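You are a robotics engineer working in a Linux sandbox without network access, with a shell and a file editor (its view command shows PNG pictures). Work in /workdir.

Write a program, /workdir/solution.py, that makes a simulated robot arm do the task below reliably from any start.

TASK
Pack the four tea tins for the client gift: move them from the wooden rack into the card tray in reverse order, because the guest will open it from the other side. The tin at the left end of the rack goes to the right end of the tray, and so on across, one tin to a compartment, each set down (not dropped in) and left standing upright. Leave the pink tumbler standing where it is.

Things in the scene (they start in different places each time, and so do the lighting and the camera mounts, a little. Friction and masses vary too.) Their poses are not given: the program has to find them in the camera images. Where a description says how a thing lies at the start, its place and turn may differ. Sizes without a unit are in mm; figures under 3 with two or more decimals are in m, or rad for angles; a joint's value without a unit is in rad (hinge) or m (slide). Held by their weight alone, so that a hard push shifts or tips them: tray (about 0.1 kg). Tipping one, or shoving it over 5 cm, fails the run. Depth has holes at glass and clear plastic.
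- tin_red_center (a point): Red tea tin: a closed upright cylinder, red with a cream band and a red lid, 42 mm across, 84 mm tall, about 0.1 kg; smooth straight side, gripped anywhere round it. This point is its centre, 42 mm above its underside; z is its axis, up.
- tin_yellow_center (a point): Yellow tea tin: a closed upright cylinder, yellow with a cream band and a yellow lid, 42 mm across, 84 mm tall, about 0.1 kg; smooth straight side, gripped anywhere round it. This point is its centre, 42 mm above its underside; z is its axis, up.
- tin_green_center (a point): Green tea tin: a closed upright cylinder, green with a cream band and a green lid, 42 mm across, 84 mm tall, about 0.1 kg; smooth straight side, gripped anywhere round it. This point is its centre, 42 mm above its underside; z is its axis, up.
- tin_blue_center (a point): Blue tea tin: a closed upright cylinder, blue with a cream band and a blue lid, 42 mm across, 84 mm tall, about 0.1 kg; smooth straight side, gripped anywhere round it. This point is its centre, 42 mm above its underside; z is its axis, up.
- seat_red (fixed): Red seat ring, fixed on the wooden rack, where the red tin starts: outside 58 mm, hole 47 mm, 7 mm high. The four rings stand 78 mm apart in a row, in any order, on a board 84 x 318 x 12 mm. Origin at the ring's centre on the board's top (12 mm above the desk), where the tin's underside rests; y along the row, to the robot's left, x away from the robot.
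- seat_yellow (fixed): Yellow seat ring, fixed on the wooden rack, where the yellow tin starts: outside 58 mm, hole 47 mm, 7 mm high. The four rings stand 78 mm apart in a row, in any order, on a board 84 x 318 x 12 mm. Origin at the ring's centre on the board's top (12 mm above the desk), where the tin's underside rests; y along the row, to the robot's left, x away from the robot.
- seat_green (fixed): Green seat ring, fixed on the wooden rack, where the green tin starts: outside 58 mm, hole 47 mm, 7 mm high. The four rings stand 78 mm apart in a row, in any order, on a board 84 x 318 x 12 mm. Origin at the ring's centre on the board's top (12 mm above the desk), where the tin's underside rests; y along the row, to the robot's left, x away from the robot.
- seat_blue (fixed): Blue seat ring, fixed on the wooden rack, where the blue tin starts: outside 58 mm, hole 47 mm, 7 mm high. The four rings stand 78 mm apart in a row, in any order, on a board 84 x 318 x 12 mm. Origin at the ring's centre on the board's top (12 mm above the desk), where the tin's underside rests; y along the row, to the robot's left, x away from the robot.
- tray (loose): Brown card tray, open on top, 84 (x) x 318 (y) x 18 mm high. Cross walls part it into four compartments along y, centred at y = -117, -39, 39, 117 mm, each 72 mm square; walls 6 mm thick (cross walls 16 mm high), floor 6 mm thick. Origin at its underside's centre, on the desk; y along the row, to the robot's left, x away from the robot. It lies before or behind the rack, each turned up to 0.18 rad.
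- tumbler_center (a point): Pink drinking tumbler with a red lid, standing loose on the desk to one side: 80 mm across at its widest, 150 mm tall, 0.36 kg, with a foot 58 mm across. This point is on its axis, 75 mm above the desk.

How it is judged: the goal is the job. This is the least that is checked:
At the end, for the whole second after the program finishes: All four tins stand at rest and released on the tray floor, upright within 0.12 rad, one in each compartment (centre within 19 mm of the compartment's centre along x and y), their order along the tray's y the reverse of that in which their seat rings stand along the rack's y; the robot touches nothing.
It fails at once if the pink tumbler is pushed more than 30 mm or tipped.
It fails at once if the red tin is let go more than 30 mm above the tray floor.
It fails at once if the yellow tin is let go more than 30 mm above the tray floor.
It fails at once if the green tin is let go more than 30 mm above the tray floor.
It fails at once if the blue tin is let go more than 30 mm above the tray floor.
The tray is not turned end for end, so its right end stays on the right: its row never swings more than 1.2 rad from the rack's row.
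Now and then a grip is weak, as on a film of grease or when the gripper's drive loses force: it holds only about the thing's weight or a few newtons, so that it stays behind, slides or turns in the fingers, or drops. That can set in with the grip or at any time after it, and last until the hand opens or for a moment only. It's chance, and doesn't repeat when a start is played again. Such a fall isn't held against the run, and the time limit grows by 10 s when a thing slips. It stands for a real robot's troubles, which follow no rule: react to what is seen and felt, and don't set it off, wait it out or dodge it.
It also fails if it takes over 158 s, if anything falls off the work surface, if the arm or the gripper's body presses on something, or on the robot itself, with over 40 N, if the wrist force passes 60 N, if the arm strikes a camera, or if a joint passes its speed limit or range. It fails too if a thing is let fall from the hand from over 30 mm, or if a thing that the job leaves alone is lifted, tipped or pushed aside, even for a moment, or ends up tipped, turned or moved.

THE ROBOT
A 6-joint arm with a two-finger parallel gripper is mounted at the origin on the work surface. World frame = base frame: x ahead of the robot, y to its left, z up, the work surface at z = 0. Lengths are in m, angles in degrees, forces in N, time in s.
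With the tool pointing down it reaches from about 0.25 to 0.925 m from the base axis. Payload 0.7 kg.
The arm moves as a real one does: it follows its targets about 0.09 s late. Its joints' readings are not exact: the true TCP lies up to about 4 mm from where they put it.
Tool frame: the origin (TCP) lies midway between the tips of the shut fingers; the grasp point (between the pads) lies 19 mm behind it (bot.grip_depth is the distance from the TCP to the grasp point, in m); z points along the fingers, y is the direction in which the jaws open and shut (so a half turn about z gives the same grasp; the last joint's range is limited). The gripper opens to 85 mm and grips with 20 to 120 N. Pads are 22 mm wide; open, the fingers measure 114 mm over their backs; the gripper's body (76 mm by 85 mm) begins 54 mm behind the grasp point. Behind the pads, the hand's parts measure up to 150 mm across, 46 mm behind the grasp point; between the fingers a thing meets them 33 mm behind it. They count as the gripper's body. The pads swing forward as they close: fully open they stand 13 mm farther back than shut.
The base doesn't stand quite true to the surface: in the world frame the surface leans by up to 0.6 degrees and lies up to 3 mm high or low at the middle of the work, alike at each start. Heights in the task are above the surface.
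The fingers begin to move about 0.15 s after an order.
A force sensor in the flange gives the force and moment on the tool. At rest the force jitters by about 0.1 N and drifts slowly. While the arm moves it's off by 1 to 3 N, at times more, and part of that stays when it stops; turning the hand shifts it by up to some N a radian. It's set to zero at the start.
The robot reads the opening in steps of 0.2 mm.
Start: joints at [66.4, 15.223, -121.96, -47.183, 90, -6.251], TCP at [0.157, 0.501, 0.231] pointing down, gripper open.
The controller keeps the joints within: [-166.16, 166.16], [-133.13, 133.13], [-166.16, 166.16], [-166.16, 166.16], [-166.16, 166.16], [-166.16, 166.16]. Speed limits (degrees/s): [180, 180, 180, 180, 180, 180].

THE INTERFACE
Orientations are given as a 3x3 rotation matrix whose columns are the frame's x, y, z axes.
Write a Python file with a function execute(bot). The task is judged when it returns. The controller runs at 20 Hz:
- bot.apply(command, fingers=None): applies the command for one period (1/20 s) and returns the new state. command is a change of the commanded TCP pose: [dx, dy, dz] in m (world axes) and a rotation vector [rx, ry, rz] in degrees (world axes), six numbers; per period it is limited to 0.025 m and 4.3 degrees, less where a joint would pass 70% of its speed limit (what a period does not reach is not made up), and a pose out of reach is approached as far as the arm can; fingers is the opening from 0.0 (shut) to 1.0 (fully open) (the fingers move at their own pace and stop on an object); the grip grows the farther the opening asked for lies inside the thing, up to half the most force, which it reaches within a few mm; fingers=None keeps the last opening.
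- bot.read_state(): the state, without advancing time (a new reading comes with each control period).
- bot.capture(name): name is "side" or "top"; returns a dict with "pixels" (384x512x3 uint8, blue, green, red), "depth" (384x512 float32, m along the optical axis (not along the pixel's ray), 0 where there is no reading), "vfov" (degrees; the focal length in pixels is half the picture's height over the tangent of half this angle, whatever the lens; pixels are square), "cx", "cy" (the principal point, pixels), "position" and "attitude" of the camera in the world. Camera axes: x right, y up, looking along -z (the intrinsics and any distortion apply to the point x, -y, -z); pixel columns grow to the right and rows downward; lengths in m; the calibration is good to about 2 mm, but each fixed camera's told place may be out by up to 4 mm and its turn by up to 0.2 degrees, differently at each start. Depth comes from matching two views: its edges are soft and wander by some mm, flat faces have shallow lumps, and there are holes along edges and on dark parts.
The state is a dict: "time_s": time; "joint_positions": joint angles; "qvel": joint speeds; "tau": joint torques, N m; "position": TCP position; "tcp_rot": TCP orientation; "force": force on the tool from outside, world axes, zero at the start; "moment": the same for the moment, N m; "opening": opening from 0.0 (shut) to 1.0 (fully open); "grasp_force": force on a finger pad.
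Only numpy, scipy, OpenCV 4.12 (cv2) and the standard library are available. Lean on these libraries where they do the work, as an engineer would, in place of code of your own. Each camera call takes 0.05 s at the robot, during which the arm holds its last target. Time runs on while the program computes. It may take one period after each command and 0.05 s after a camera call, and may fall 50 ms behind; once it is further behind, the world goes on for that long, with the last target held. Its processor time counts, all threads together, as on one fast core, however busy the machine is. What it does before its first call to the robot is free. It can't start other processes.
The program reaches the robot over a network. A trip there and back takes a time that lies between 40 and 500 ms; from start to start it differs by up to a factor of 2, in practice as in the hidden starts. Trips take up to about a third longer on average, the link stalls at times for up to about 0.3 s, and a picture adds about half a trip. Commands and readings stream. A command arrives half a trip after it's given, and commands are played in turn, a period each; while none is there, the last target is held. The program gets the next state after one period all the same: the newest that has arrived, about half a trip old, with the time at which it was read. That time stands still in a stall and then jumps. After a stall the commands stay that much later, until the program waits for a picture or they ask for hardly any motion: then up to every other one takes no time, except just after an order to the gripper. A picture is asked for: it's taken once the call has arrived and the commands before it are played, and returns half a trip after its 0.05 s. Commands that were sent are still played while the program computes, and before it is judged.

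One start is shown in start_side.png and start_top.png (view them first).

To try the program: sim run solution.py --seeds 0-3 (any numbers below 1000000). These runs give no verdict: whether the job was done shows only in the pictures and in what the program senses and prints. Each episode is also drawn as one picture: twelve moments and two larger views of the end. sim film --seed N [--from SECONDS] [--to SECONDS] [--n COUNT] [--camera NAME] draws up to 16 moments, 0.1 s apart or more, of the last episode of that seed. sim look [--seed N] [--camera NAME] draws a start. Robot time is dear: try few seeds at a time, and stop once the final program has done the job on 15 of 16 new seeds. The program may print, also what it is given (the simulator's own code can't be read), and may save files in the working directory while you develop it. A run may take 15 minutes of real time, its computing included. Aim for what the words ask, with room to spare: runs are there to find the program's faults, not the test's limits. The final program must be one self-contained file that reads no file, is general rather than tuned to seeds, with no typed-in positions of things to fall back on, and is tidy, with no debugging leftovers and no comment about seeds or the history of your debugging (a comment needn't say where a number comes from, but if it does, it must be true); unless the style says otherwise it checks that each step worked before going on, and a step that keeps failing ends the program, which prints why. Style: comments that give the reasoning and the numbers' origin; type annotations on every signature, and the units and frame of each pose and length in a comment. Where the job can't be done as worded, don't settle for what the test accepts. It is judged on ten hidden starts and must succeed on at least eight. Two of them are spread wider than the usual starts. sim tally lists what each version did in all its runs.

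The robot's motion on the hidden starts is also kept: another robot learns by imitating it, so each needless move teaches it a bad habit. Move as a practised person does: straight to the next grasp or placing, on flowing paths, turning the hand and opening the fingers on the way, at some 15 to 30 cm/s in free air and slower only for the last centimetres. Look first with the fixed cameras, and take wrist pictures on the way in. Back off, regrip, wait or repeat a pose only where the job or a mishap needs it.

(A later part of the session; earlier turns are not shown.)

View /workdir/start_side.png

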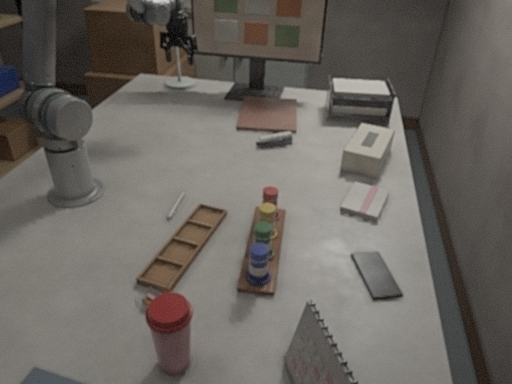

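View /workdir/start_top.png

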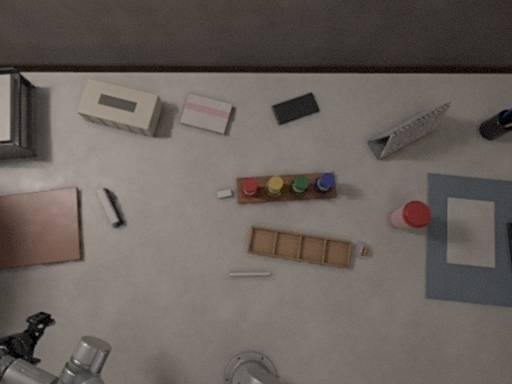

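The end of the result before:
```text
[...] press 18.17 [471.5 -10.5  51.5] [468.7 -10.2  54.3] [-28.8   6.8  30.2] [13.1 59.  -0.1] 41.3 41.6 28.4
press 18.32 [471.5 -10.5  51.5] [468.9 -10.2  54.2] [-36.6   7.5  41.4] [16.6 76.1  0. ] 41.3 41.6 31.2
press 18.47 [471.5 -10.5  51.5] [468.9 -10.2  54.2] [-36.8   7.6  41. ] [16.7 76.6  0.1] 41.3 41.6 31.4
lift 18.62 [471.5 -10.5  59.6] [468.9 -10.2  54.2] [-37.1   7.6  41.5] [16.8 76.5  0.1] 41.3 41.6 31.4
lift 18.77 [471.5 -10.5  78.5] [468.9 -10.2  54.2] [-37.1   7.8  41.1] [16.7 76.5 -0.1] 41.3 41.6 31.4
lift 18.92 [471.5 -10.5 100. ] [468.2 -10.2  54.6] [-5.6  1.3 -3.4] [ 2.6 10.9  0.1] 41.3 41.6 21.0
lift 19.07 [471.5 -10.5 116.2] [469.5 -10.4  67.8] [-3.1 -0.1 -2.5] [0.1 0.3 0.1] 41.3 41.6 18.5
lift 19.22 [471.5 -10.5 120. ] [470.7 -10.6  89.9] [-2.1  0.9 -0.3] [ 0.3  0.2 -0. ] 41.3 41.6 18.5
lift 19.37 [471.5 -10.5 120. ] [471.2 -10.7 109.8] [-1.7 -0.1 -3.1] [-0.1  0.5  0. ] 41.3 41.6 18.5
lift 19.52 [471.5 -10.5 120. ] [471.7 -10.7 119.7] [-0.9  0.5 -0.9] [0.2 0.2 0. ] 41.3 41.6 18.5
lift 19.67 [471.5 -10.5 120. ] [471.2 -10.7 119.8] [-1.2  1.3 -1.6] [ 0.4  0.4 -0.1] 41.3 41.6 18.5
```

```bash
cd /workdir; cat > solution.py <<'E'
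"""Pack four tea tins from the rack into the card tray, in reverse order.

Plan: look once with both fixed cameras, move the tins one after another, feeling for
the grip and for the touch-down, then check the tray with the cameras. After a mishap
(a tin left behind, dropped or toppled) look again and go on from what is seen.

Lengths are in m, angles in rad, forces in N and times in s unless said otherwise.
Frames:
  world  the robot's base frame.
  desk   world x and y, with z measured up from the desk (which leans by under 0.6
         degrees, too little to matter for orientations). All planning is done in it.
  tool   origin at the TCP, z along the fingers, y along the jaws' travel.
"""
from __future__ import annotations

import itertools
from dataclasses import dataclass
from typing import Any, Callable, Iterator

import cv2
import numpy as np
from scipy.interpolate import BSpline
from scipy.optimize import least_squares, minimize
from scipy.spatial.transform import Rotation

Array = np.ndarray
UP = np.array([0.0, 0.0, 1.0])

# Sizes from the task description (m; heights above the desk).
TIN_RADIUS = 0.021
TIN_HEIGHT = 0.084
RACK_TOP = 0.012
RING_TOP = 0.019
RING_PLAY = 0.0025                       # (47 mm hole - 42 mm tin) / 2
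PITCH = 0.078                            # between seats, and between compartments
BOARD_HALF = np.array([0.042, 0.159])    # half the outline of the tray, and of the rack
TRAY_FLOOR = 0.006
TRAY_RIM = 0.018
SLOT_Y = (0.117, 0.039, -0.039, -0.117)  # compartments along the tray's y, left to right

# Hue of each tin and its tolerance, on OpenCV's 0-180 scale, read off the pictures.
HUES = {"red": (178, 8), "yellow": (24, 7), "green": (68, 20), "blue": (116, 14)}

# Grip. The TCP goes 41 mm below the lid: the pads then hold the tin above its centre of
# mass and the palm (52 mm behind the TCP) stays 11 mm off the lid.
GRIP_DEPTH = 0.041
STROKE = 0.085          # full opening
OPEN_WIDE = 0.072       # 15 mm a side, against the cameras' and the arm's errors
OPEN_NARROW = 0.058     # where a finger has little room
TOUCH_OPENING = 0.044   # touches the tin only if the hand is well off centre
# Measured: the pads press with about 21 N for each mm asked for inside 42.2 mm. Some
# 13 N holds the 1 N tin amply, yet lets it slide in the pads, well short of the wrist's
# limit, if it meets the floor early: the arm is stiff (15 N/mm) and is heard 0.45 s late.
GRIP_OPENING = 0.0416
FIRM_GRIP = 5.0         # pad force below which a grip is weak or empty

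# Motion.
PERIOD = 0.05
CRUISE = 0.28           # m/s in free air
ACCELERATION = 1.0      # m/s^2, along the path and across it
BRAKING = 0.5           # m/s^2 into a grasp or a placing, so that the arm arrives settled
TURN_RATE = 1.0         # rad/s; the controller clips at 1.5
CREEP = 0.005           # m/s when feeling for contact: 2 mm of overshoot in 0.45 s
BUMP_FORCE = 25.0       # far above the sensor's error in motion and from turning the hand
TOUCH_FORCE = 4.0       # just above that error at creeping speed
MARGIN = 0.008          # least height of the hand over anything it passes

MAX_TRIES = 5           # for each tin
LAST_START = 145.0      # no move is begun later: one takes up to some 10 s of the 158 s


class Mishap(Exception):
    """A step went wrong; a fresh look may put it right."""


class GiveUp(Exception):
    """The job cannot go on."""


def unit(vector: Array) -> Array:
    return vector / np.linalg.norm(vector)


def heading(yaw: float) -> Array:
    """Horizontal unit vector at `yaw` from the world's x axis."""
    return np.array([np.cos(yaw), np.sin(yaw), 0.0])


def tool_rotation(jaws: Array, fingers: Array) -> Array:
    """Tool orientation (desk frame) from its y and z axes."""
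    return np.column_stack([np.cross(jaws, fingers), jaws, fingers])


def turn_between(first: Array, second: Array) -> Array:
    """Rotation vector (desk axes) that takes one orientation to another."""
    return Rotation.from_matrix(second @ first.T).as_rotvec()


@dataclass
class Pose:
    """A pose of the tool."""
    position: Array  # TCP, m, desk frame
    rotation: Array  # columns are the tool's axes in the desk frame


@dataclass
class Tin:
    centre: Array  # m, in the desk frame unless said otherwise
    axis: Array    # unit vector from the base to the lid, same frame

    @property
    def tilt(self) -> float:
        return float(np.arccos(np.clip(self.axis[2], -1.0, 1.0)))

    @property
    def upright(self) -> bool:
        # With one edge on a seat ring, the lowest thing to stand on, a tin tilts 0.17.
        return self.tilt < 0.12

    def surface(self, radii: tuple[float, ...], rings: int, spokes: int) -> Array:
        """Points (m) on circles of the given radii, spread along the tin's length."""
        first = unit(np.cross(self.axis, np.eye(3)[np.argmin(np.abs(self.axis))]))
        angle = np.linspace(0, 2 * np.pi, spokes, endpoint=False)[:, None]
        circle = np.cos(angle) * first + np.sin(angle) * np.cross(self.axis, first)
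        along = np.linspace(-0.5, 0.5, rings)[:, None, None] * TIN_HEIGHT * self.axis
        return self.centre + np.vstack([(along + r * circle).reshape(-1, 3) for r in radii])

    def distance(self, points: Array) -> Array:
        """Signed distance (m) of points from the tin's skin, negative inside."""
        along = (points - self.centre) @ self.axis
        radial = np.linalg.norm(points - self.centre - along[:, None] * self.axis, axis=1)
        side, end = radial - TIN_RADIUS, np.abs(along) - TIN_HEIGHT / 2
        outside = np.hypot(np.maximum(side, 0), np.maximum(end, 0))
        return outside + np.minimum(np.maximum(side, end), 0)


@dataclass
class Board:
    """The tray or the rack, which have the same outline."""
    centre: Array  # m, desk frame, on the desk
    yaw: float     # of its x axis (across the row), from the world's

    @property
    def axes(self) -> Array:
        return Rotation.from_rotvec(self.yaw * UP).as_matrix()

    def slot(self, index: int) -> Array:
        """Centre (m, desk frame) of a compartment's floor, counted from the left."""
        return self.centre + self.axes @ np.array([0.0, SLOT_Y[index], TRAY_FLOOR])

    def covers(self, points: Array, margin: float) -> Array:
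        """Which points (m, desk frame) lie within the outline widened by `margin` (m)."""
        local = (points - self.centre) @ self.axes
        return np.all(np.abs(local[..., :2]) < BOARD_HALF + margin, axis=-1)


# ------------------------------------------------------------------------------ seeing

class View:
    """One camera's picture, with its points in the desk frame as that camera sees it."""

    def __init__(self, shot: dict[str, Any], shift: Array) -> None:
        """`shift` (m, desk frame) corrects the camera's told place."""
        depth = shot["depth"]
        self.origin = shot["position"] + shift  # m, world frame
        self.attitude = shot["attitude"]
        self.focal = depth.shape[0] / 2 / np.tan(np.radians(shot["vfov"]) / 2)  # pixels
        self.principal = np.array([shot["cx"], shot["cy"]])
        row, column = np.indices(depth.shape, dtype=np.float32)
        rays = np.dstack([(column - shot["cx"]) / self.focal,
                          (shot["cy"] - row) / self.focal, -np.ones_like(row)])
        self.points = (rays * depth[..., None]) @ self.attitude.T + self.origin
        reach = np.hypot(self.points[..., 0], self.points[..., 1])
        self.valid = depth > 0
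        self.in_reach = self.valid & (reach > 0.22) & (reach < 0.95) & (self.points[..., 0] > 0.1)

        # The desk is the commonest height in reach; trimming drops what lies on it.
        desk = self.in_reach & (np.abs(self.points[..., 2]) < 0.02)
        sample, colours = self.points[desk][::7], shot["pixels"][desk][::7]
        terms = np.column_stack([sample[:, :2], np.ones(len(sample))])
        keep = np.ones(len(sample), bool)
        for _ in range(6):
            # World z of the desk = plane . (x, y, 1)
            self.plane = np.linalg.lstsq(terms[keep], sample[keep, 2], rcond=None)[0]
            error = sample[:, 2] - terms @ self.plane
            keep = np.abs(error) < 2.2 * error[keep].std()
        self.points[..., 2] -= self.points[..., :2] @ self.plane[:2] + self.plane[2]

        # The desk is grey, so scaling it to a fixed grey takes out the light's tint and level.
        gain = (128 / np.median(colours[keep], axis=0)).astype(np.float32)
        self.colour = cv2.GaussianBlur(shot["pixels"] * gain, (0, 0), 0.6)
        self.hsv = cv2.cvtColor(np.clip(self.colour, 0, 255).astype(np.uint8), cv2.COLOR_BGR2HSV)

    def sample(self, image: Array, points: Array) -> Array:
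        """Values of `image` where a 2-D array of points (m, desk frame) is seen."""
        world = points + (points[..., :2] @ self.plane[:2] + self.plane[2])[..., None] * UP
        local = (world - self.origin) @ self.attitude
        pixel = self.principal + self.focal * local[..., :2] * [-1, 1] / local[..., 2:]
        return cv2.remap(image, pixel.astype(np.float32), None, cv2.INTER_LINEAR)

    def coloured_points(self, colour: str) -> Array:
        """Points (m, desk frame) of a tin's colour, at heights where a tin can be."""
        hue, tolerance = HUES[colour]
        off_hue = np.abs((self.hsv[..., 0].astype(int) - hue + 90) % 180 - 90)
        height = self.points[..., 2]
        # Above 28 mm leaves out the seat rings and the flat things on the desk.
        return self.points[self.in_reach & (off_hue <= tolerance) & (self.hsv[..., 1] > 85)
                           & (height > 0.028) & (height < 0.125)]

    def lid_centre(self, guess: Array) -> Array:
        """Refine the centre (m, desk frame) of an upright tin's lid on its colour edge.

        Depth edges wander by some mm, colour edges do not. Only the rim's far half is
        used, since the near half borders on the tin's own side.
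        """
        away = np.arctan2(*(guess - self.origin)[1::-1])
        rim = np.array([heading(away + a) for a in np.linspace(-1.6, 1.6, 21)])
        steps = np.arange(-0.016, 0.0161, 0.001)  # the two cameras may differ this much
        centres = guess + np.array([(x, y, 0.0) for x in steps for y in steps])
        own = np.median(self.sample(self.colour, (guess + 0.006 * rim)[None])[0], axis=0)
        inside, outside = (
            np.linalg.norm(self.sample(self.colour, centres[:, None] + r * rim) - own, axis=2)
            for r in (TIN_RADIUS - 0.003, TIN_RADIUS + 0.003))
        # The cap keeps a bright background from outweighing a dark one.
        contrast = np.minimum(outside - inside, 25.0).mean(axis=1) - 0.3 * inside.mean(axis=1)
        return centres[contrast > contrast.max() - 1.0].mean(axis=0)


class HeightMap:
    """Height (m) of what stands on the desk, on a grid in the desk frame."""
    CELL = 0.005
    CORNER = np.array([-0.3, -1.0])  # m; the grid spans the arm's reach in front of it
    SHAPE = (280, 400)

    def __init__(self, heights: Array | None = None) -> None:
        self.heights = np.zeros(self.SHAPE, np.float32) if heights is None else heights

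    @classmethod
    def cells(cls, points: Array) -> tuple[Array, Array]:
        index = np.rint((points[..., :2] - cls.CORNER) / cls.CELL).astype(int)
        return index[..., 0].clip(0, cls.SHAPE[0] - 1), index[..., 1].clip(0, cls.SHAPE[1] - 1)

    @classmethod
    def grid(cls) -> Array:
        """The cells' centres (m, desk frame), on the desk."""
        xy = np.moveaxis(np.indices(cls.SHAPE), 0, -1) * cls.CELL + cls.CORNER
        return np.dstack([xy, np.zeros(cls.SHAPE)])

    def add(self, points: Array) -> None:
        np.maximum.at(self.heights, self.cells(points), points[:, 2].astype(np.float32))

    def at(self, points: Array) -> Array:
        return self.heights[self.cells(points)]

    def widened(self, cells: int) -> HeightMap:
        disc = cv2.getStructuringElement(cv2.MORPH_ELLIPSE, (2 * cells + 1,) * 2)
        return HeightMap(cv2.dilate(self.heights, disc))


def densest(points: Array, radius: float) -> Array:
    """Those points (m) that lie within `radius` (m), in plan, of their thickest cluster."""
    if len(points) == 0:
        return points
    counts = np.zeros(HeightMap.SHAPE, np.float32)
    np.add.at(counts, HeightMap.cells(points), 1)
    counts = cv2.GaussianBlur(counts, (0, 0), TIN_RADIUS / HeightMap.CELL)
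    peak = np.array(np.unravel_index(counts.argmax(), counts.shape))
    peak = peak * HeightMap.CELL + HeightMap.CORNER
    return points[np.linalg.norm(points[:, :2] - peak, axis=1) < radius]


def tall_things(top: View) -> HeightMap:
    """Map of things taller than any tin, such as the tumbler with its red lid."""
    tall = HeightMap()
    height = top.points[..., 2]
    tall.add(top.points[top.valid & (height > 0.125) & (height < 0.21)])  # the arm is higher
    return tall.widened(3)


def find_lid(top: View, tall: HeightMap, colour: str) -> Array:
    """Centre (m, desk frame) of the lid of a tin that stands in the rack."""
    lid_height = RACK_TOP + TIN_HEIGHT
    points = top.coloured_points(colour)
    points = densest(points[(np.abs(points[:, 2] - lid_height) < 0.012) & (tall.at(points) == 0)], 0.03)
    if len(points) < 40:  # a lid covers about 160 pixels
        raise Mishap(f"the {colour} tin is not seen in the rack")
    return top.lid_centre(np.append(points[:, :2].mean(axis=0), lid_height))


def find_tin(views: list[View], tall: HeightMap, colour: str) -> Tin | None:
    """Fit a tin, standing or toppled, to the points of its colour. None if it isn't seen."""
    points = np.vstack([view.coloured_points(colour) for view in views])
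    points = densest(points[tall.at(points) == 0], 0.075)
    if len(points) < 60:
        return None

    def fit(axis: Array) -> tuple[float, Tin]:
        sideways = np.linalg.svd(axis[None])[2][1:]  # two unit vectors square to the axis
        # The cameras see the upper skin, so the centre lies below the points' mean.
        start = points.mean(axis=0) - (0.012 + 0.018 * axis[2]) * UP

        def tin_of(x: Array) -> Tin:
            return Tin(start + x[:3], unit(axis + x[3:] @ sideways))

        # The robust loss discounts the stray points at soft depth edges.
        result = least_squares(lambda x: tin_of(x).distance(points), np.zeros(5), loss="cauchy",
                               f_scale=0.002, x_scale=[0.01, 0.01, 0.01, 0.2, 0.2], max_nfev=25)
        return result.cost, tin_of(result.x)

    longest = np.linalg.eigh(np.cov(points[:, :2].T))[1][:, 1]
    level = np.append(longest, 0.0)
    starts = (UP, level, unit(level + UP), unit(UP - level))
    tin = min((fit(axis) for axis in starts), key=lambda result: result[0])[1]
    if np.mean(np.abs(tin.distance(points)) < 0.005) < 0.6:
        return None
    if tin.axis[2] < 0:
        tin.axis = -tin.axis
    if tin.tilt > 0.8:
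        # The cream band lies in the lower half, about 14 mm from the middle, so of the
        # two halves the lid's has the more colour.
        along = (points - tin.centre) @ tin.axis
        if np.sum(np.abs(along - 0.014) < 0.01) < np.sum(np.abs(along + 0.014) < 0.01):
            tin.axis = -tin.axis
    return tin


def find_tray(top: View, rack: Board) -> Board:
    """Find the tray as the brown rectangle of its size that is not the rack."""
    blue, _, red = cv2.split(top.colour)
    # (R - B) / (R + G + B) is about 0.2 on the card and 0 on the desk, in shade or not.
    brown = np.clip((red - blue) / (top.colour.sum(axis=2) + 1) / 0.16, 0, 1)
    grid = HeightMap.grid()
    plan = top.sample(brown, grid + TRAY_RIM / 2 * UP)
    plan[rack.covers(grid, 0.01)] = 0
    offsets = np.moveaxis(np.indices((81, 81, 1)), 0, -1)[:, :, 0] - [40, 40, 0]
    offsets = offsets * HeightMap.CELL
    best_score, tray = -np.inf, rack
    for yaw in np.arange(-0.48, 0.49, 0.06):
        outline = Board(np.zeros(3), yaw)
        inner = outline.covers(offsets, 0.0)
        border = outline.covers(offsets, 0.02) & ~inner
        # Brown inside and none around: a larger brown thing, like a book, scores low.
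        score = cv2.filter2D(plan, -1, (inner / inner.sum() - border / border.sum()).astype(np.float32))
        if score.max() > best_score:
            best_score, tray = score.max(), Board(grid.reshape(-1, 3)[score.argmax()], yaw)
    if best_score < 0.4:
        raise Mishap("the tray is not seen")

    # Refine on the outline: the rim on sides that face away from the camera, else the foot.
    edge, normal = [], []
    for axis, sign in itertools.product((0, 1), (-1, 1)):
        outward, along = sign * np.eye(3)[axis], np.eye(3)[1 - axis]
        for s in np.arange(0.008 - BOARD_HALF[1 - axis], BOARD_HALF[1 - axis] - 0.007, 0.004):
            point = BOARD_HALF[axis] * outward + s * along
            hidden = (tray.axes @ outward) @ (tray.centre + tray.axes @ point - top.origin) > 0
            edge.append(point + TRAY_RIM * hidden * UP)
            normal.append(outward)
    pairs = np.array(edge) + np.array([-0.003, 0.003])[:, None, None] * np.array(normal)

    def blur(x: Array) -> float:
        board = Board(np.append(x[:2], 0.0), x[2])
        inside, outside = top.sample(brown, board.centre + pairs @ board.axes.T)
        return float(np.mean(outside - inside))

    start = np.append(tray.centre[:2], tray.yaw)
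    simplex = start + np.vstack([np.zeros(3), np.diag([0.003, 0.003, 0.02])])
    x = minimize(blur, start, method="Nelder-Mead",
                 options={"initial_simplex": simplex, "xatol": 3e-4, "fatol": 1e-3}).x
    return Board(np.append(x[:2], 0.0), x[2])


def map_fixed_things(top: View, rack: Board) -> HeightMap:
    """Map everything but the tins and the arm, with extra room around what is tall."""
    height = cv2.medianBlur(top.points[..., 2].astype(np.float32), 3)
    points = np.dstack([top.points[..., :2], height])
    # Above the depth noise and below the arm; the tins' soft edges smear 30 mm past the rack.
    solid = top.valid & (height > 0.007) & (height < 0.21)
    solid &= ~(rack.covers(points, 0.035) & (height > RING_TOP))
    fixed = HeightMap()
    fixed.add(points[solid])
    fixed.heights[rack.covers(HeightMap.grid(), 0.0)] = RING_TOP
    tall = HeightMap((fixed.heights + 0.015) * (fixed.heights > 0.04)).widened(2)
    return HeightMap(np.maximum(fixed.heights, tall.heights))


# ---------------------------------------------------------------------------- planning

def hand_points(opening: float) -> Array:
    """Points (m, tool frame) that fill the gripper, from the sizes in the task."""
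    def box(x: float, y: tuple[float, float], z: tuple[float, float]) -> Array:
        spans = [np.linspace(a, b, int((b - a) / 0.016) + 2) for a, b in ((-x, x), y, z)]
        half = np.array(list(itertools.product(*spans)))
        return np.vstack([half, half * [1, -1, 1]])

    gap = opening / 2
    return np.vstack([box(0.011, (gap, gap + 0.015), (-0.042, -0.004)),     # fingers
                      box(0.019, (0.008, gap + 0.033), (-0.066, -0.056)),   # palm, knuckles
                      box(0.038, (0.008, 0.043), (-0.088, -0.073))])        # body's front


def wrist_points(pose: Pose) -> Array | None:
    """Points (m, desk frame) under the wrist's housings; None if the arm can't take the pose.

    The link lengths were fitted to the arm's own joint and TCP readings.
    """
    shoulder, upper_arm, forearm, wrist, offset, tool = 0.2548, 0.4607, 0.3438, 0.1672, 0.0572, 0.2158
    fingers = pose.rotation[:, 2]
    fifth = pose.position - tool * fingers
    radius = np.hypot(*fifth[:2])
    if radius < 0.25:
        return None
    outward = heading(np.arctan2(fifth[1], fifth[0]) - np.arcsin(offset / radius))
    left = np.array([-outward[1], outward[0], 0.0])
    if abs(fingers @ left) > 0.9:  # near the wrist's singularity
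        return None
    link = unit(np.cross(fingers, left))
    fourth = fifth - wrist * link
    span = np.hypot(fourth @ outward, fourth[2] - shoulder)
    sixth_angle = np.arctan2(-pose.rotation[:, 1] @ link, pose.rotation[:, 0] @ link)
    # Keep the wrist off the base, the elbow bent and the last joint 10 degrees in range.
    if fourth @ outward < 0.14 or span > 0.97 * (upper_arm + forearm) or abs(sixth_angle) > 2.72:
        return None
    centres = np.vstack([np.linspace(pose.position - 0.12 * fingers, fifth - 0.03 * fingers, 4),
                         np.linspace(fifth, fourth, 5), np.linspace(fourth, fourth - 0.12 * left, 4)])
    # The housings measure under 100 mm across in the pictures.
    skin = 0.05 * np.array([-UP, *(unit(heading(a) - 0.5 * UP) for a in np.arange(6) * np.pi / 3)])
    return (centres[:, None] + skin).reshape(-1, 3)


def clearance(pose: Pose, shape: Array, obstacles: HeightMap) -> float:
    """Least height (m) of the wrist and of `shape` (m, tool frame) over the obstacles."""
    wrist = wrist_points(pose)
    if wrist is None:
        return -np.inf
    points = np.vstack([pose.position + shape @ pose.rotation.T, wrist - 0.015 * UP])
    return float(np.min(points[:, 2] - obstacles.at(points)))


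class Arch:
    """A path straight up by `lift`, over in one curve, and straight down by `drop` (m).

    The curve rises to at most `top` (m, desk frame), is drawn aside by the `via` points
    (m, desk frame, plan only), and is where the hand turns.
    """

    def __init__(self, start: Pose, end: Pose, lift: float, drop: float, top: float,
                 via: tuple[Array, ...] = ()) -> None:
        leave, arrive = start.position + lift * UP, end.position + drop * UP
        corners = [leave] * (lift > 0) + list(via) + [arrive] * (drop > 0)
        control = np.array([leave, *([x, y, top] for x, y, _ in corners), arrive])
        knots = np.r_[0, 0, np.linspace(0, 1, len(control) - 1), 1, 1]
        self.curve = BSpline(knots, control, 2)(np.linspace(0, 1, 97))
        run = np.r_[0, np.cumsum(np.linalg.norm(np.diff(self.curve, axis=0), axis=1))]
        self.start, self.end = start, end
        self.turn = turn_between(start.rotation, end.rotation)
        self.length = lift + run[-1] + drop
        self.marks = np.r_[0, lift + run, self.length]  # m along the path

    def positions(self, travel: Array) -> Array:
        """TCP positions (m, desk frame) at the given distances (m) along the path."""
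        points = np.vstack([self.start.position, self.curve, self.end.position])
        return np.column_stack([np.interp(travel, self.marks, column) for column in points.T])

    def turned(self, travel: Array) -> Array:
        """Share of the turn made at the given distances (m); it starts and ends softly."""
        share = np.interp(travel, self.marks[[1, -2]], [0, 1])
        return share * share * (3 - 2 * share)

    def poses(self, travel: Array) -> list[Pose]:
        turns = Rotation.from_rotvec(self.turned(travel)[:, None] * self.turn).as_matrix()
        return [Pose(p, r) for p, r in zip(self.positions(travel), turns @ self.start.rotation)]

    def is_clear(self, shape: Array, obstacles: HeightMap) -> bool:
        """Whether the curve carries `shape` (m, tool frame) clear of the obstacles."""
        count = int(max((self.marks[-2] - self.marks[1]) / 0.012, np.linalg.norm(self.turn) / 0.1)) + 2
        poses = self.poses(np.linspace(self.marks[1], self.marks[-2], count))
        points = np.array([pose.position + shape @ pose.rotation.T for pose in poses])
        return (bool(np.all(points[..., 2] - obstacles.at(points) > MARGIN))
                and all(clearance(pose, shape[:0], obstacles) > MARGIN for pose in poses[::3]))

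    def timed(self, final_speed: float) -> list[Pose]:
        """One pose per period, with the way down no faster than `final_speed` (m/s)."""
        travel = np.linspace(0, self.length, int(self.length / 0.002) + 5)
        step = travel[1]
        tangent = np.gradient(self.positions(travel), step, axis=0)
        curvature = np.linalg.norm(np.gradient(tangent, step, axis=0), axis=1)
        twist = np.gradient(self.turned(travel), step) * np.linalg.norm(self.turn)
        cap = np.minimum(np.sqrt(ACCELERATION / (curvature + 1e-6)), TURN_RATE / (twist + 1e-6))
        cap = np.minimum(cap, np.where(travel > self.marks[-2], final_speed, CRUISE))
        squared = np.minimum(cap ** 2, 2 * BRAKING * (self.length - travel))
        squared[0] = 0.0
        # v^2 may change by no more than 2 a s, seen from either end.
        ramp = 2 * ACCELERATION * travel
        squared = ramp + np.minimum.accumulate(squared - ramp)
        squared = np.minimum.accumulate((squared + ramp)[::-1])[::-1] - ramp
        speed = np.sqrt(np.maximum(squared, 0))
        times = np.r_[0, np.cumsum(2 * step / (speed[1:] + speed[:-1]))]
        ticks = np.interp(np.arange(0, times[-1] + 3 * PERIOD, PERIOD), times, travel)
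        return self.poses(np.convolve(ticks, [0.25, 0.5, 0.25], "valid"))  # softens the jerk


def plan_arch(start: Pose, end: Pose, lift: float, drop: float, shape: Array,
              obstacles: HeightMap, detours: tuple[tuple[Array, ...], ...] = ()) -> Arch:
    """The lowest clear arch, and at that height the straight one or the shortest detour."""
    ends = start.position[2] + lift, end.position[2] + drop
    low = max(ends[0] + 0.022 * (lift > 0), ends[1] + 0.028 * (drop > 0))
    for raised in np.arange(0, 0.21, 0.02):
        for via in ((), *detours) if raised == 0 else ((),):
            # A higher arch also starts and ends its curve higher, to clear what is near.
            arch = Arch(start, end, lift + 0.7 * raised, drop + 0.7 * raised * (drop > 0), low + raised, via)
            if arch.is_clear(shape, obstacles):
                return arch
    raise GiveUp("there is no clear path for the hand")


@dataclass
class Grasp:
    pose: Pose
    opening: float  # m, on the way in
    room: float     # m, least height of the hand over anything but the tin
    slant: float    # between the fingers and the tin's axis; 0 is from the lid's side


def grasp_options(tin: Tin, across: float, obstacles: HeightMap) -> list[Grasp]:
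    """Grasps of a tin that can be reached from straight above, the best first.

    The jaws are level and square to the tin's axis. For an upright tin they open by
    preference at yaw `across`, where no neighbour stands.
    """
    poses: list[tuple[Pose, float]] = []
    if tin.upright:
        position = tin.centre + (TIN_HEIGHT / 2 - GRIP_DEPTH) * UP
        for turn in sorted(np.arange(-5, 7) * np.pi / 12, key=abs):
            poses.append((Pose(position, tool_rotation(heading(across + turn), -UP)), 0.0))
    else:
        jaws = unit(np.cross(UP, tin.axis))
        # A leaning tin is taken along its axis. For a lying one the quarter turn is shared
        # between picking up and standing up, so that the hand need never lie level.
        leans = [tin.tilt] * (tin.tilt < 0.8) + [a for a in np.radians([45, 35, 55, 25, 15]) if a < tin.tilt - 0.3]
        for lean, high, sign in itertools.product(leans, (0.003, 0.009), (1, -1)):
            fingers = Rotation.from_rotvec(lean * jaws).apply(-UP)
            slant = tin.tilt - lean
            # The pads' middle, 23 mm behind the TCP at this opening, goes near the lid, so
            # that the palm clears its rim, and a little high, to keep the tips off the desk.
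            pads = tin.centre + (TIN_HEIGHT / 2 - 0.018) * tin.axis + high * np.sin(slant) * UP
            poses.append((Pose(pads + 0.023 * fingers, tool_rotation(sign * jaws, fingers)), slant))
    grasps = []
    for opening in (OPEN_WIDE, OPEN_NARROW):
        shape = hand_points(opening)
        for pose, slant in poses:
            grasps.append(Grasp(pose, opening, clearance(pose, shape, obstacles), slant))
            if tin.upright and grasps[-1].room > MARGIN:
                return grasps[-1:]
    # The sort is stable: among those with room enough, the order of preference stands.
    return sorted((g for g in grasps if g.room > -0.012), key=lambda g: -min(g.room, 0.005))


# ------------------------------------------------------------------------------ moving

class Arm:
    """Streams poses (desk frame) to the robot and keeps its newest reading."""

    def __init__(self, bot: Any, plane: Array) -> None:
        self.bot = bot
        self.plane = plane  # world z of the desk = plane . (x, y, 1)
        self.state = bot.read_state()
        self.target = Pose(self.position, self.state["tcp_rot"])
        self.opening = STROKE  # m, as ordered

    @property
    def position(self) -> Array:
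        """The TCP (m, desk frame) as last read."""
        world = self.state["position"]
        return world - (self.plane @ np.append(world[:2], 1.0)) * UP

    @property
    def gap(self) -> float:
        """The opening (m) as last read."""
        return self.state["opening"] * STROKE

    def step(self, pose: Pose) -> None:
        move = pose.position - self.target.position
        move = move + (self.plane[:2] @ move[:2]) * UP
        turn = np.degrees(turn_between(self.target.rotation, pose.rotation))
        self.state = self.bot.apply(np.r_[move, turn], self.opening / STROKE)
        self.target = pose

    def nudge(self, move: Array) -> None:
        """Move the target by `move` (m, desk frame) in one period."""
        self.step(Pose(self.target.position + move, self.target.rotation))

    def hold(self, periods: int) -> None:
        for _ in range(periods):
            self.step(self.target)

    def wait_for(self, condition: Callable[[], bool], timeout: float = 1.5) -> bool:
        """Hold still until `condition` is met; the default outlasts a trip and a stall."""
        for _ in range(round(timeout / PERIOD)):
            if condition():
                return True
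            self.hold(1)
        return condition()

    def follow(self, poses: list[Pose]) -> Iterator[int]:
        """Play a path, yielding the periods left before each; a bump is a mishap."""
        for index, pose in enumerate(poses):
            yield len(poses) - index
            self.step(pose)
            # Until the reading leaves the start it still shows the last grasp or placing.
            under_way = np.linalg.norm(self.position - poses[0].position) > 0.015
            if under_way and np.linalg.norm(self.state["force"]) > BUMP_FORCE:
                self.yield_to_force()
                raise Mishap("the hand bumped into something")

    def yield_to_force(self) -> None:
        """Take the target back to where the arm was stopped."""
        back = self.position - self.target.position
        periods = int(np.linalg.norm(back) / 0.015) + 1
        for _ in range(periods):
            self.nudge(back / periods)

    def move(self, poses: list[Pose]) -> None:
        for _ in self.follow(poses):
            pass


class Packer:
    """The job: what is known of the scene, and the steps that change it."""

    def __init__(self, bot: Any) -> None:
        self.bot = bot
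        self.tries = dict.fromkeys(HUES, 0)
        self.shifts = {"top": np.zeros(3), "side": np.zeros(3)}  # m, desk frame
        self.bias = np.zeros(3)  # m, desk frame: where the hand finds a tin, less where it is seen
        self.bias_felt = False
        self.held: Tin | None = None  # in the tool frame
        for remaining in (2, 1, 0):
            try:
                self.first_look()
                break
            except Mishap as mishap:
                if not remaining:
                    raise GiveUp(str(mishap)) from mishap

    def capture(self) -> list[View]:
        shots = {name: self.bot.capture(name) for name in self.shifts}
        return [View(shots[name], shift) for name, shift in self.shifts.items()]

    def first_look(self) -> None:
        top, side = self.capture()
        self.tall = tall_things(top)
        lids = {colour: find_lid(top, self.tall, colour) for colour in HUES}
        order = sorted(lids, key=lambda colour: -lids[colour][1])  # left to right
        row = np.array([lids[colour] for colour in order])
        if np.abs(np.linalg.norm(np.diff(row, axis=0), axis=1) - PITCH).max() > 0.012:
            raise Mishap("the tins seen do not stand in a row 78 mm apart")
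        along = np.array(SLOT_Y) @ row
        rack = Board(row.mean(axis=0) * [1, 1, 0], np.arctan2(-along[0], along[1]))
        tray = find_tray(top, rack)

        # The two cameras err alike in size but independently, so the truth is taken to lie
        # midway. The median guards against a lid hidden from the side.
        shift = np.median([side.lid_centre(lid) - lid for lid in row], axis=0) / 2
        self.shifts = {"top": shift, "side": -shift}
        self.rack = Board(rack.centre + shift, rack.yaw)
        self.tray = Board(tray.centre + shift, tray.yaw)
        self.tins = {c: Tin(lids[c] + shift - TIN_HEIGHT / 2 * UP, UP) for c in order}
        self.slots = {colour: 3 - index for index, colour in enumerate(order)}
        top.points += shift
        self.fixed = map_fixed_things(top, self.rack)
        # Bare desk, as opposed to the floor beyond its edge or what is hidden.
        self.desk = HeightMap()
        self.desk.add(top.points[top.valid & (np.abs(top.points[..., 2]) < 0.006)] + UP)
        self.arm = Arm(self.bot, (top.plane + side.plane) / 2)
        self.home = self.arm.target  # out of both cameras' way

    def obstacles(self, ignore: str | None = None) -> HeightMap:
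        world = HeightMap(self.fixed.heights.copy())
        for colour, tin in self.tins.items():
            if colour != ignore:
                world.add(tin.surface((0.005, 0.010, 0.015, TIN_RADIUS), 18, 28))
        return world.widened(1)

    def is_packed(self, colour: str) -> bool:
        tin = self.tins[colour]
        offset = (tin.centre - TIN_HEIGHT / 2 * UP - self.tray.slot(self.slots[colour])) @ self.tray.axes
        # The walls leave a tin 15 mm of play; the rest is for the error in seeing it.
        return tin.upright and bool(np.all(np.abs(offset) < [0.018, 0.018, 0.008]))

    def slot_is_free(self, colour: str) -> bool:
        wanted = Tin(self.tray.slot(self.slots[colour]) + TIN_HEIGHT / 2 * UP, UP)
        skin = wanted.surface((TIN_RADIUS,), 6, 16)
        return all(tin.distance(skin).min() > 0.008 for c, tin in self.tins.items() if c != colour)

    # ---- looking again

    def look_again(self, wanted: list[str]) -> bool:
        """Look from where the hand is; True if the `wanted` tins are all seen upright."""
        views = self.capture()
        seen = {colour: find_tin(views, self.tall, colour) for colour in wanted}
        if not all(tin is not None and tin.upright for tin in seen.values()):
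            return False
        self.tins.update(seen)
        return True

    def survey(self) -> None:
        """Move the arm out of the way and find the tray and all the tins anew."""
        self.travel(self.home, 0.0, self.arm.opening, CRUISE)
        for _ in range(4):
            before, views = self.tins, self.capture()
            seen = {colour: find_tin(views, self.tall, colour) for colour in before}
            self.tins = {colour: seen[colour] or before[colour] for colour in before}
            lost = [colour for colour in seen if seen[colour] is None]
            # A toppled tin may still be rolling: it must be seen twice in one place.
            rolling = [c for c, tin in self.tins.items()
                       if not tin.upright and np.linalg.norm(tin.centre - before[c].centre) > 0.005]
            if not lost and not rolling:
                break
        if lost:
            raise GiveUp(f"the {lost[0]} tin is nowhere to be seen")
        self.tray = find_tray(views[0], self.rack)

    # ---- the steps

    def travel(self, goal: Pose, drop: float, opening: float, final_speed: float) -> None:
        self.arm.move(self.empty_path(goal, drop, opening).timed(final_speed))

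    def empty_path(self, goal: Pose, drop: float, opening: float) -> Arch:
        """Path for the empty hand, which first rises straight until it is clear of things."""
        start, obstacles, shape = self.arm.target, self.obstacles(), hand_points(opening)
        # Shut fingers sweep the space between the open ones, where a tin may stand.
        room = clearance(start, np.vstack([shape, hand_points(0.0)]), obstacles)
        lift = float(np.clip(MARGIN + 0.002 - room, 0.0, 0.12))
        return plan_arch(start, goal, lift, drop, shape, obstacles)

    def pick(self, colour: str, grasp: Grasp) -> None:
        arm, tin = self.arm, self.tins[colour]
        # With little room the last 15 mm are crept, as only then can a touch stop the arm.
        tight = 0.015 * (grasp.room < 0.004)
        goal = Pose(grasp.pose.position + self.bias + tight * UP, grasp.pose.rotation)
        shape = np.vstack([hand_points(grasp.opening), hand_points(0.0)])
        drop = max(0.02, MARGIN + 0.002 - clearance(goal, shape, self.obstacles()))
        first = GRIP_OPENING if self.bias_felt else TOUCH_OPENING
        arm.opening = grasp.opening
        for left in arm.follow(self.empty_path(goal, drop, grasp.opening).timed(0.13 if tin.upright else 0.05)):
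            # The fingers take 0.3 s to start and reach the tin; by then the arm has stopped.
            if left <= 2 and not tight:
                arm.opening = first
        if tight:
            arm.wait_for(lambda: np.linalg.norm(arm.position - goal.position) < 0.003)
            self.creep_down(tight, arm.state["force"][2])
            arm.opening = first

        arm.wait_for(lambda: arm.gap < grasp.opening - 0.003)
        unloaded = arm.state["force"]
        if not self.bias_felt:
            # The first grasp may be 10 mm off, which would wedge the tin in its ring.
            arm.wait_for(lambda: arm.gap < TOUCH_OPENING + 0.0015 or arm.state["grasp_force"] > FIRM_GRIP)
            arm.hold(1)
            arm.opening = GRIP_OPENING
            self.centre_on_tin(unloaded)
        gripped = arm.wait_for(lambda: arm.state["grasp_force"] > FIRM_GRIP and arm.gap < TOUCH_OPENING - 0.0008)
        if not gripped:
            self.let_go(grasp.opening)
            raise Mishap(f"no firm grip on the {colour} tin")
        # The jaws have centred the tin between them; the rest is as it was seen.
        rotation = grasp.pose.rotation
        centre = (tin.centre + self.bias - arm.position) @ rotation * [1, 0, 1]
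        self.held = Tin(centre, (UP if tin.upright else tin.axis) @ rotation)
        if tin.upright and self.rack.covers(tin.centre, 0.0):
            self.centre_on_tin(unloaded)
        self.bias_felt = True

    def centre_on_tin(self, unloaded: Array) -> None:
        """Give way to a sideways push from a tin in its ring, and keep the correction.

        `unloaded` is the force (N, world axes) read before the fingers touched.
        """
        arm = self.arm
        jaws = arm.target.rotation[:, 1]
        push = (arm.state["force"] - unloaded) @ jaws
        if abs(push) < TOUCH_FORCE:
            return
        # The error is what the arm has given way, plus the ring's play, the slack in the
        # jaws and the give of the grip (measured: 12 N/mm).
        slack = max(arm.gap - 2 * TIN_RADIUS, 0.0)
        error = (arm.position - arm.target.position) @ jaws
        error += np.sign(push) * (RING_PLAY + slack) + push / 12e3
        self.bias = self.bias + error * jaws
        for _ in range(2):
            arm.nudge(error / 2 * jaws)

    def creep_down(self, distance: float, unloaded: float) -> bool:
        """Creep down by at most `distance` (m); True once the upward force passes `unloaded` (N)."""
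        arm = self.arm
        floor = arm.target.position[2] - distance

        def touching() -> bool:
            # The first test keeps out late readings from the faster motion before.
            return arm.position[2] < floor + distance + 0.008 and arm.state["force"][2] > unloaded + TOUCH_FORCE

        while arm.target.position[2] > floor and not touching():
            arm.nudge(-CREEP * PERIOD * UP)
        arm.wait_for(lambda: touching() or arm.position[2] < floor + 0.0005, 0.8)
        return touching()

    def let_go(self, opening: float) -> None:
        self.arm.opening = opening
        self.held = None
        self.arm.hold(3)  # the fingers start 0.15 s after the order, the arm only 0.09 s

    def placing_pose(self, base: Array, rotation: Array, held: Tin) -> Pose:
        """Tool pose that stands the `held` tin (tool frame) on `base` (m, desk frame)."""
        return Pose(base + TIN_HEIGHT / 2 * UP - rotation @ held.centre, rotation)

    def carry_path(self, colour: str, goal: Pose, held: Tin) -> Arch:
        """A low path, so that a tin which slips falls little and tends to stay on its feet.

        The hand rises 38 mm, the pads' hold on the tin, before it moves across: a tin that
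        stays behind is not knocked over, and one that slides still clears the tray's walls.
        At that height the path goes around the other tins, leaving and meeting each row square.
        """
        start = self.arm.target
        shape = np.vstack([hand_points(2 * TIN_RADIUS), held.surface((TIN_RADIUS + 0.008,), 3, 16)])
        side = np.sign((goal.position - start.position) @ heading(self.tray.yaw))
        out, back = side * heading(self.rack.yaw), -side * heading(self.tray.yaw)
        detours = tuple((start.position + a * out, goal.position + b * back)
                        for a, b in ((0.04, 0.04), (0.07, 0.03), (0.03, 0.07), (0.07, 0.07),
                                     (0.10, 0.06), (0.06, 0.10), (0.10, 0.10)))
        return plan_arch(start, goal, 0.038, 0.036, shape, self.obstacles(colour), detours)

    def place(self, colour: str, base: Array, rotation: Array, doubt: float) -> bool:
        """Carry the held tin to `base` (m, desk frame), set it down by feel and let go.

        `doubt` (m) is how far off its height may be. True if it was felt to land as expected.
        """
        arm = self.arm
        goal = self.placing_pose(base + self.bias + doubt * UP, rotation, self.held)
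        lifts: list[float] = []
        early = False
        for _ in arm.follow(self.carry_path(colour, goal, self.held).timed(0.08)):
            self.watch_grip(colour)
            lifts.append(arm.state["force"][2])
            # A tin that has slid in the pads meets the floor before its time.
            above = np.linalg.norm((arm.position - goal.position)[:2]) < 0.008
            if above and lifts[-1] > np.median(lifts[-20:]) + 2 * TOUCH_FORCE:
                arm.hold(4)  # a real touch lasts, an error of the moving sensor does not
                if arm.state["force"][2] > np.median(lifts[-20:]) + 2 * TOUCH_FORCE:
                    early = True
                    break
        # In a weak grip the floor pushes the tin up unfelt, hence the limit to the creep.
        landed = not early and self.creep_down(2 * doubt + 0.003, float(np.median(lifts[-20:])))
        firm = arm.state["grasp_force"] > FIRM_GRIP
        self.let_go(OPEN_WIDE)
        self.tins[colour] = Tin(base + TIN_HEIGHT / 2 * UP, UP)
        return landed and firm

    def watch_grip(self, colour: str) -> None:
        """Tell a weak grip from an empty one: asked to shut a little more, empty jaws do."""
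        arm = self.arm
        slack = arm.state["grasp_force"] < FIRM_GRIP / 2
        arm.opening = GRIP_OPENING - 0.001 * slack
        # Even to hold only the tin's weight a pad needs some 0.4 N.
        if slack and (arm.gap < GRIP_OPENING - 0.0006 or arm.state["grasp_force"] < 0.25):
            self.held = None
            raise Mishap(f"the {colour} tin slipped out of the fingers")

    def free_spots(self, near: Array, obstacles: HeightMap) -> Array:
        """Places (m, desk frame) on bare desk with room to stand a tin, the nearest first."""
        def room(free: Array) -> Array:
            return cv2.distanceTransform(free.astype(np.uint8), cv2.DIST_L2, 5) * HeightMap.CELL

        bare = (self.desk.widened(1).heights > 0) & (obstacles.heights < 0.009)
        good = (room(bare) > 0.035) & (room(obstacles.heights < 0.04) > 0.06)
        spots = HeightMap.grid()[::5, ::5][good[::5, ::5]]
        spots = spots[np.abs(np.linalg.norm(spots, axis=1) - 0.55) < 0.22]  # easy reach
        return spots[np.argsort(np.linalg.norm(spots - near, axis=1))][:80]

    def plan_standing(self, colour: str, grasp: Grasp) -> tuple[Array, Array] | None:
        """A free spot (m, desk frame) and a tool orientation to stand the tin there."""
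        tin, rotation, obstacles = self.tins[colour], grasp.pose.rotation, self.obstacles(colour)
        held = Tin((tin.centre - grasp.pose.position) @ rotation, tin.axis @ rotation)
        if not tin.upright:
            rotation = Rotation.from_rotvec(tin.tilt * unit(np.cross(tin.axis, UP))).as_matrix() @ rotation
        shape = hand_points(OPEN_WIDE)
        turns = Rotation.from_rotvec(np.outer([0.0, 0.5, -0.5], UP)).as_matrix()
        for spot, turn in itertools.product(self.free_spots(tin.centre, obstacles), turns):
            if clearance(self.placing_pose(spot, turn @ rotation, held), shape, obstacles) > 2 * MARGIN:
                return spot, turn @ rotation
        return None

    def move_tin(self, colour: str) -> bool:
        """Move a tin to its compartment, or, if it lies or that is taken, stand it on the desk.

        True if it was felt to land in its compartment, so that there is no need to look.
        """
        tin = self.tins[colour]
        across = self.rack.yaw if self.rack.covers(tin.centre, 0.0) else self.tray.yaw
        # A tin that stood on the rack's top goes to the tray's floor with its height known
        # to about 1 mm; for any other it is known only as well as it was seen.
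        doubt = 0.001 if self.tries[colour] == 1 else 0.005
        for grasp in grasp_options(tin, across, self.obstacles(colour)):
            if grasp.slant == 0 and self.slot_is_free(colour):
                jaws = heading(self.tray.yaw)
                jaws = jaws if jaws @ grasp.pose.rotation[:, 1] > -0.3 else -jaws
                self.pick(colour, grasp)
                return self.place(colour, self.tray.slot(self.slots[colour]), tool_rotation(jaws, -UP), doubt)
            standing = self.plan_standing(colour, grasp)
            if standing is not None:
                self.pick(colour, grasp)
                self.place(colour, *standing, doubt)
                return False
        raise GiveUp(f"there is no room to grasp the {colour} tin where it lies")

    def next_tin(self) -> str | None:
        """The nearest tin still to be moved; first those that lie about or stand in the way."""
        def rank(colour: str) -> tuple[bool, bool, float]:
            tin = self.tins[colour]
            astray = not tin.upright or not self.rack.covers(tin.centre, 0.0)
            blocked = tin.upright and not self.slot_is_free(colour) and not self.tray.covers(tin.centre, 0.02)
            return blocked, not astray, float(np.linalg.norm(tin.centre - self.arm.target.position))

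        return min((c for c in self.tins if not self.is_packed(c)), key=rank, default=None)

    def withdraw(self) -> None:
        """Lift the hand clear, up and toward the base, where the side camera sees under it."""
        start = self.arm.target
        back = -0.06 * unit(start.position * [1, 1, 0])
        jaws = unit(start.rotation[:, 1] * [1, 1, 0])
        goal = Pose(np.append((start.position + back)[:2], 0.21), tool_rotation(jaws, -UP))
        self.travel(goal, 0.0, self.arm.opening, CRUISE)

    def run(self) -> None:
        checked = False
        while (colour := self.next_tin()) is not None or not checked:
            if self.arm.state["time_s"] > LAST_START:
                raise GiveUp("time is up")
            if colour is None:
                self.withdraw()
                if not (self.look_again(list(self.tins)) and self.next_tin() is None):
                    self.survey()
                checked = True
                continue
            self.tries[colour] += 1
            if self.tries[colour] > MAX_TRIES:
                raise GiveUp(f"the {colour} tin is not in place after {MAX_TRIES} tries")
            checked = False
            before = self.tins[colour].centre
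            try:
                if self.move_tin(colour):
                    continue
                before = self.tins[colour].centre
                self.withdraw()
            except Mishap as mishap:
                print(f"Mishap: {mishap}.")
                if self.held is not None:
                    self.place(colour, self.tray.slot(self.slots[colour]), self.arm.target.rotation, 0.005)
                self.arm.opening = OPEN_WIDE
            # If the tin stands where it was left, nothing else has been disturbed.
            if not (self.look_again([colour]) and np.linalg.norm(self.tins[colour].centre - before) < 0.015):
                self.survey()
                checked = True


def execute(bot: Any) -> None:
    try:
        Packer(bot).run()
        print("Done: all four tins are seen upright in their compartments.")
    except (GiveUp, Mishap) as reason:
        print(f"Stopped: {reason}.")
E
cat > off.py <<'E'
import pickle,glob,time,numpy as np,cv2,solution as S
np.set_printoptions(precision=1,suppress=True,linewidth=170)
class B:
    def __init__(s,D,k): s.D=D;s.k=k
    def capture(s,n): return s.D['caps'][s.k+(n=='side')][1]
    def read_state(s): return s.D['state']
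for f in sorted(glob.glob('data/g*')):
    D=pickle.load(open(f,'rb'))
    for k in(0,2):
        t=time.process_time();P=S.Packer(B(D,k));t=time.process_time()-t
        print('t%.2f'%t,list(P.tins),'shift',P.shifts['top']*1e3,'tray',P.tray.centre*1e3,'%.3f %.3f'%(P.tray.yaw,P.rack.yaw))
        V=P.capture()
        for c,T in P.tins.items():
            l=T.centre+.042*S.UP;t=time.process_time();F=S.find_tin(V,P.tall,c);t=time.process_time()-t
            print('  ',c,T.centre*1e3,(T.centre-P.rack.centre)@P.rack.axes*1e3,'side',(V[1].lid_centre(l)-l)*1e3,'fit',F and ((F.centre-T.centre)*1e3,round(F.tilt,3)),'%.2f'%t)
E
OMP_NUM_THREADS=1 OPENBLAS_NUM_THREADS=1 python3 off.py
```

```text
t0.38 ['green', 'red', 'blue', 'yellow'] shift [ 3.2 -2.2  0. ] tray [659.6 -79.8   0. ] -0.166 -0.143
   green [487.2 -43.5  54. ] [ -1.2 116.2  54. ] side [ 0.9 -1.1  0. ] fit (array([-1.7,  4.4, -0.2]), 0.067) 0.03
   red [ 479.5 -120.4   54. ] [ 2.2 38.9 54. ] side [-2.5  1.3  0. ] fit (array([-5.9,  5.9, -0.1]), 0.009) 0.04
   blue [ 465.4 -196.5   54. ] [ -0.9 -38.4  54. ] side [0.4 0.1 0. ] fit (array([-3.2,  4.5, -0.1]), 0.045) 0.04
   yellow [ 455.  -274.2   54. ] [  -0.1 -116.7   54. ] side [-1.   2.9  0. ] fit (array([-4. ,  6.7,  0. ]), 0.033) 0.04
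t0.29 ['green', 'red', 'blue', 'yellow'] shift [ 3.2 -2.4  0. ] tray [659.6 -80.    0. ] -0.166 -0.145
   green [487.5 -44.3  54. ] [ -0.6 115.6  54. ] side [ 0.3 -0.3  0. ] fit (array([-2. ,  5.4, -0. ]), 0.024) 0.03
   red [ 478.5 -120.4   54. ] [ 1.5 39.  54. ] side [-1.5  1.5  0. ] fit (array([-4.4,  6. ,  0. ]), 0.032) 0.04
   blue [ 464.8 -195.8   54. ] [ -1.2 -37.6  54. ] side [ 1.2 -0.2  0. ] fit (array([-3.7,  2.4, -0.4]), 0.023) 0.05
   yellow [ 454.7 -274.6   54. ] [   0.3 -117.    54. ] side [-0.6  3.4  0. ] fit (array([-3.3,  6.9, -0.1]), 0.04) 0.07
t0.27 ['red', 'blue', 'yellow', 'green'] shift [ 2.6 -1.   0. ] tray [471.8 -29.8   0. ] -0.122 0.024
   red [649.5 147.   54. ] [ -0.1 119.9  54. ] side [-0.4 -6.5  0. ] fit (array([ 2.4, -3. , -1. ]), 0.075) 0.04
   blue [651.9  63.8  54. ] [ 0.3 36.6 54. ] side [0.  1.7 0. ] fit (array([ 1.6,  4.4, -0.1]), 0.076) 0.03
   yellow [653.  -12.1  54. ] [ -0.4 -39.2  54. ] side [1.1 1.7 0. ] fit (array([ 2.3,  0.6, -0.4]), 0.135) 0.03
   green [655.5 -90.2  54. ] [   0.2 -117.3   54. ] side [-1.4 -0.7  0. ] fit (array([ 3.3,  1.6, -1.3]), 0.191) 0.03
t0.32 ['red', 'blue', 'yellow', 'green'] shift [ 2.5 -0.4  0. ] tray [471.8 -29.    0. ] -0.122 0.027
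   red [649.2 146.5  54. ] [ -0.1 119.7  54. ] side [-0.2 -6.8  0. ] fit (array([ 3.3, -1.8, -1.5]), 0.065) 0.05
   blue [652.   64.3  54. ] [ 0.4 37.4 54. ] side [0.  0.7 0. ] fit (array([-0.7,  2.9, -0. ]), 0.057) 0.04
   yellow [653.1 -11.5  54. ] [ -0.5 -38.3  54. ] side [1.3 0.5 0. ] fit (array([ 3.1, -0.5, -0.9]), 0.126) 0.05
   green [656.  -91.9  54. ] [   0.2 -118.8   54. ] side [-1.4  1.7  0. ] fit (array([ 1.3,  6.2, -1.1]), 0.034) 0.03
t0.26 ['red', 'green', 'yellow', 'blue'] shift [ 0.1 -5.2  0. ] tray [649.1  64.8   0. ] 0.081 -0.181
   red [482.1  63.6  54. ] [  0.1 116.1  54. ] side [0.3 1.9 0. ] fit (array([-1.5,  4.3, -0.6]), 0.049) 0.04
   green [467.9 -13.4  54. ] [ 0.  37.9 54. ] side [ 0.1 -0.9  0. ] fit (array([-2. ,  5.2,  0.7]), 0.033) 0.04
   yellow [453.7 -88.7  54. ] [ -0.4 -38.8  54. ] side [ 1.  -0.7  0. ] fit (array([-0.5,  4.7, -0.7]), 0.026) 0.03
   blue [ 440.5 -163.9   54. ] [   0.2 -115.2   54. ] side [-0.4  1.9 -0. ] fit (array([ 2.4,  3.9, -1.8]), 0.025) 0.04
t0.30 ['red', 'green', 'yellow', 'blue'] shift [ 0.2 -5.1 -0. ] tray [649.1  65.2  -0. ] 0.082 -0.174
   red [481.   63.6  54. ] [ -0.1 115.9  54. ] side [1.4 1.4 0. ] fit (array([ 1. ,  5.9, -0.8]), 0.025) 0.05
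   green [467.7 -13.1  54. ] [ 0.1 38.1 54. ] side [ 0.1 -1.2  0. ] fit (array([-1. ,  5. ,  0.1]), 0.046) 0.03
   yellow [454.2 -88.9  54. ] [ -0.1 -38.9  54. ] side [-0.2 -0.1  0. ] fit (array([-1.6,  3.8, -0.7]), 0.017) 0.05
   blue [ 441.  -163.9   54. ] [  -0.  -115.1   54. ] side [-0.4  1.5 -0. ] fit (array([-2.7,  2. , -2.2]), 0.073) 0.05
t0.27 ['yellow', 'red', 'blue', 'green'] shift [ 3.8 -3.4  0. ] tray [398.5 171.8   0. ] -0.022 0.173
   yellow [553.4 167.3  54. ] [  0.6 116.7  54. ] side [ 0.4 -0.3  0. ] fit (array([1.5, 1.9, 0.4]), 0.019) 0.04
   red [566.   91.9  54. ] [-0.  40.2 54. ] side [ 1.8 -8.   0. ] fit (array([ 3.3,  0.5, -1.3]), 0.012) 0.05
   blue [577.8  14.3  54. ] [ -1.8 -38.2  54. ] side [ 2.6 -5.2  0. ] fit (array([ 3.4, -0.7, -1. ]), 0.053) 0.05
   green [594.6 -64.4  54. ] [   1.2 -118.7   54. ] side [-0.3  0.6  0. ] fit (array([ 0.4,  4. , -0.4]), 0.056) 0.04
t0.30 ['yellow', 'red', 'blue', 'green'] shift [ 4.  -3.5  0. ] tray [398.7 171.8   0. ] -0.022 0.170
   yellow [553.6 167.1  54. ] [  0.6 116.4  54. ] side [ 0.5 -1.9  0. ] fit (array([1.6, 1.3, 0.5]), 0.009) 0.04
   red [566.   91.7  54. ] [ 0. 40. 54.] side [ 1.5 -7.5  0. ] fit (array([ 2.2,  0.9, -0.8]), 0.006) 0.03
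   blue [577.2  14.1  54. ] [ -2.  -38.3  54. ] side [ 2.7 -5.6  0. ] fit (array([ 3.2,  0.7, -0.5]), 0.036) 0.04
   green [593.9 -64.   54. ] [   1.3 -118.2   54. ] side [ 0.1 -0.3  0. ] fit (array([-4.2,  3.4, -0.1]), 0.086) 0.03
```

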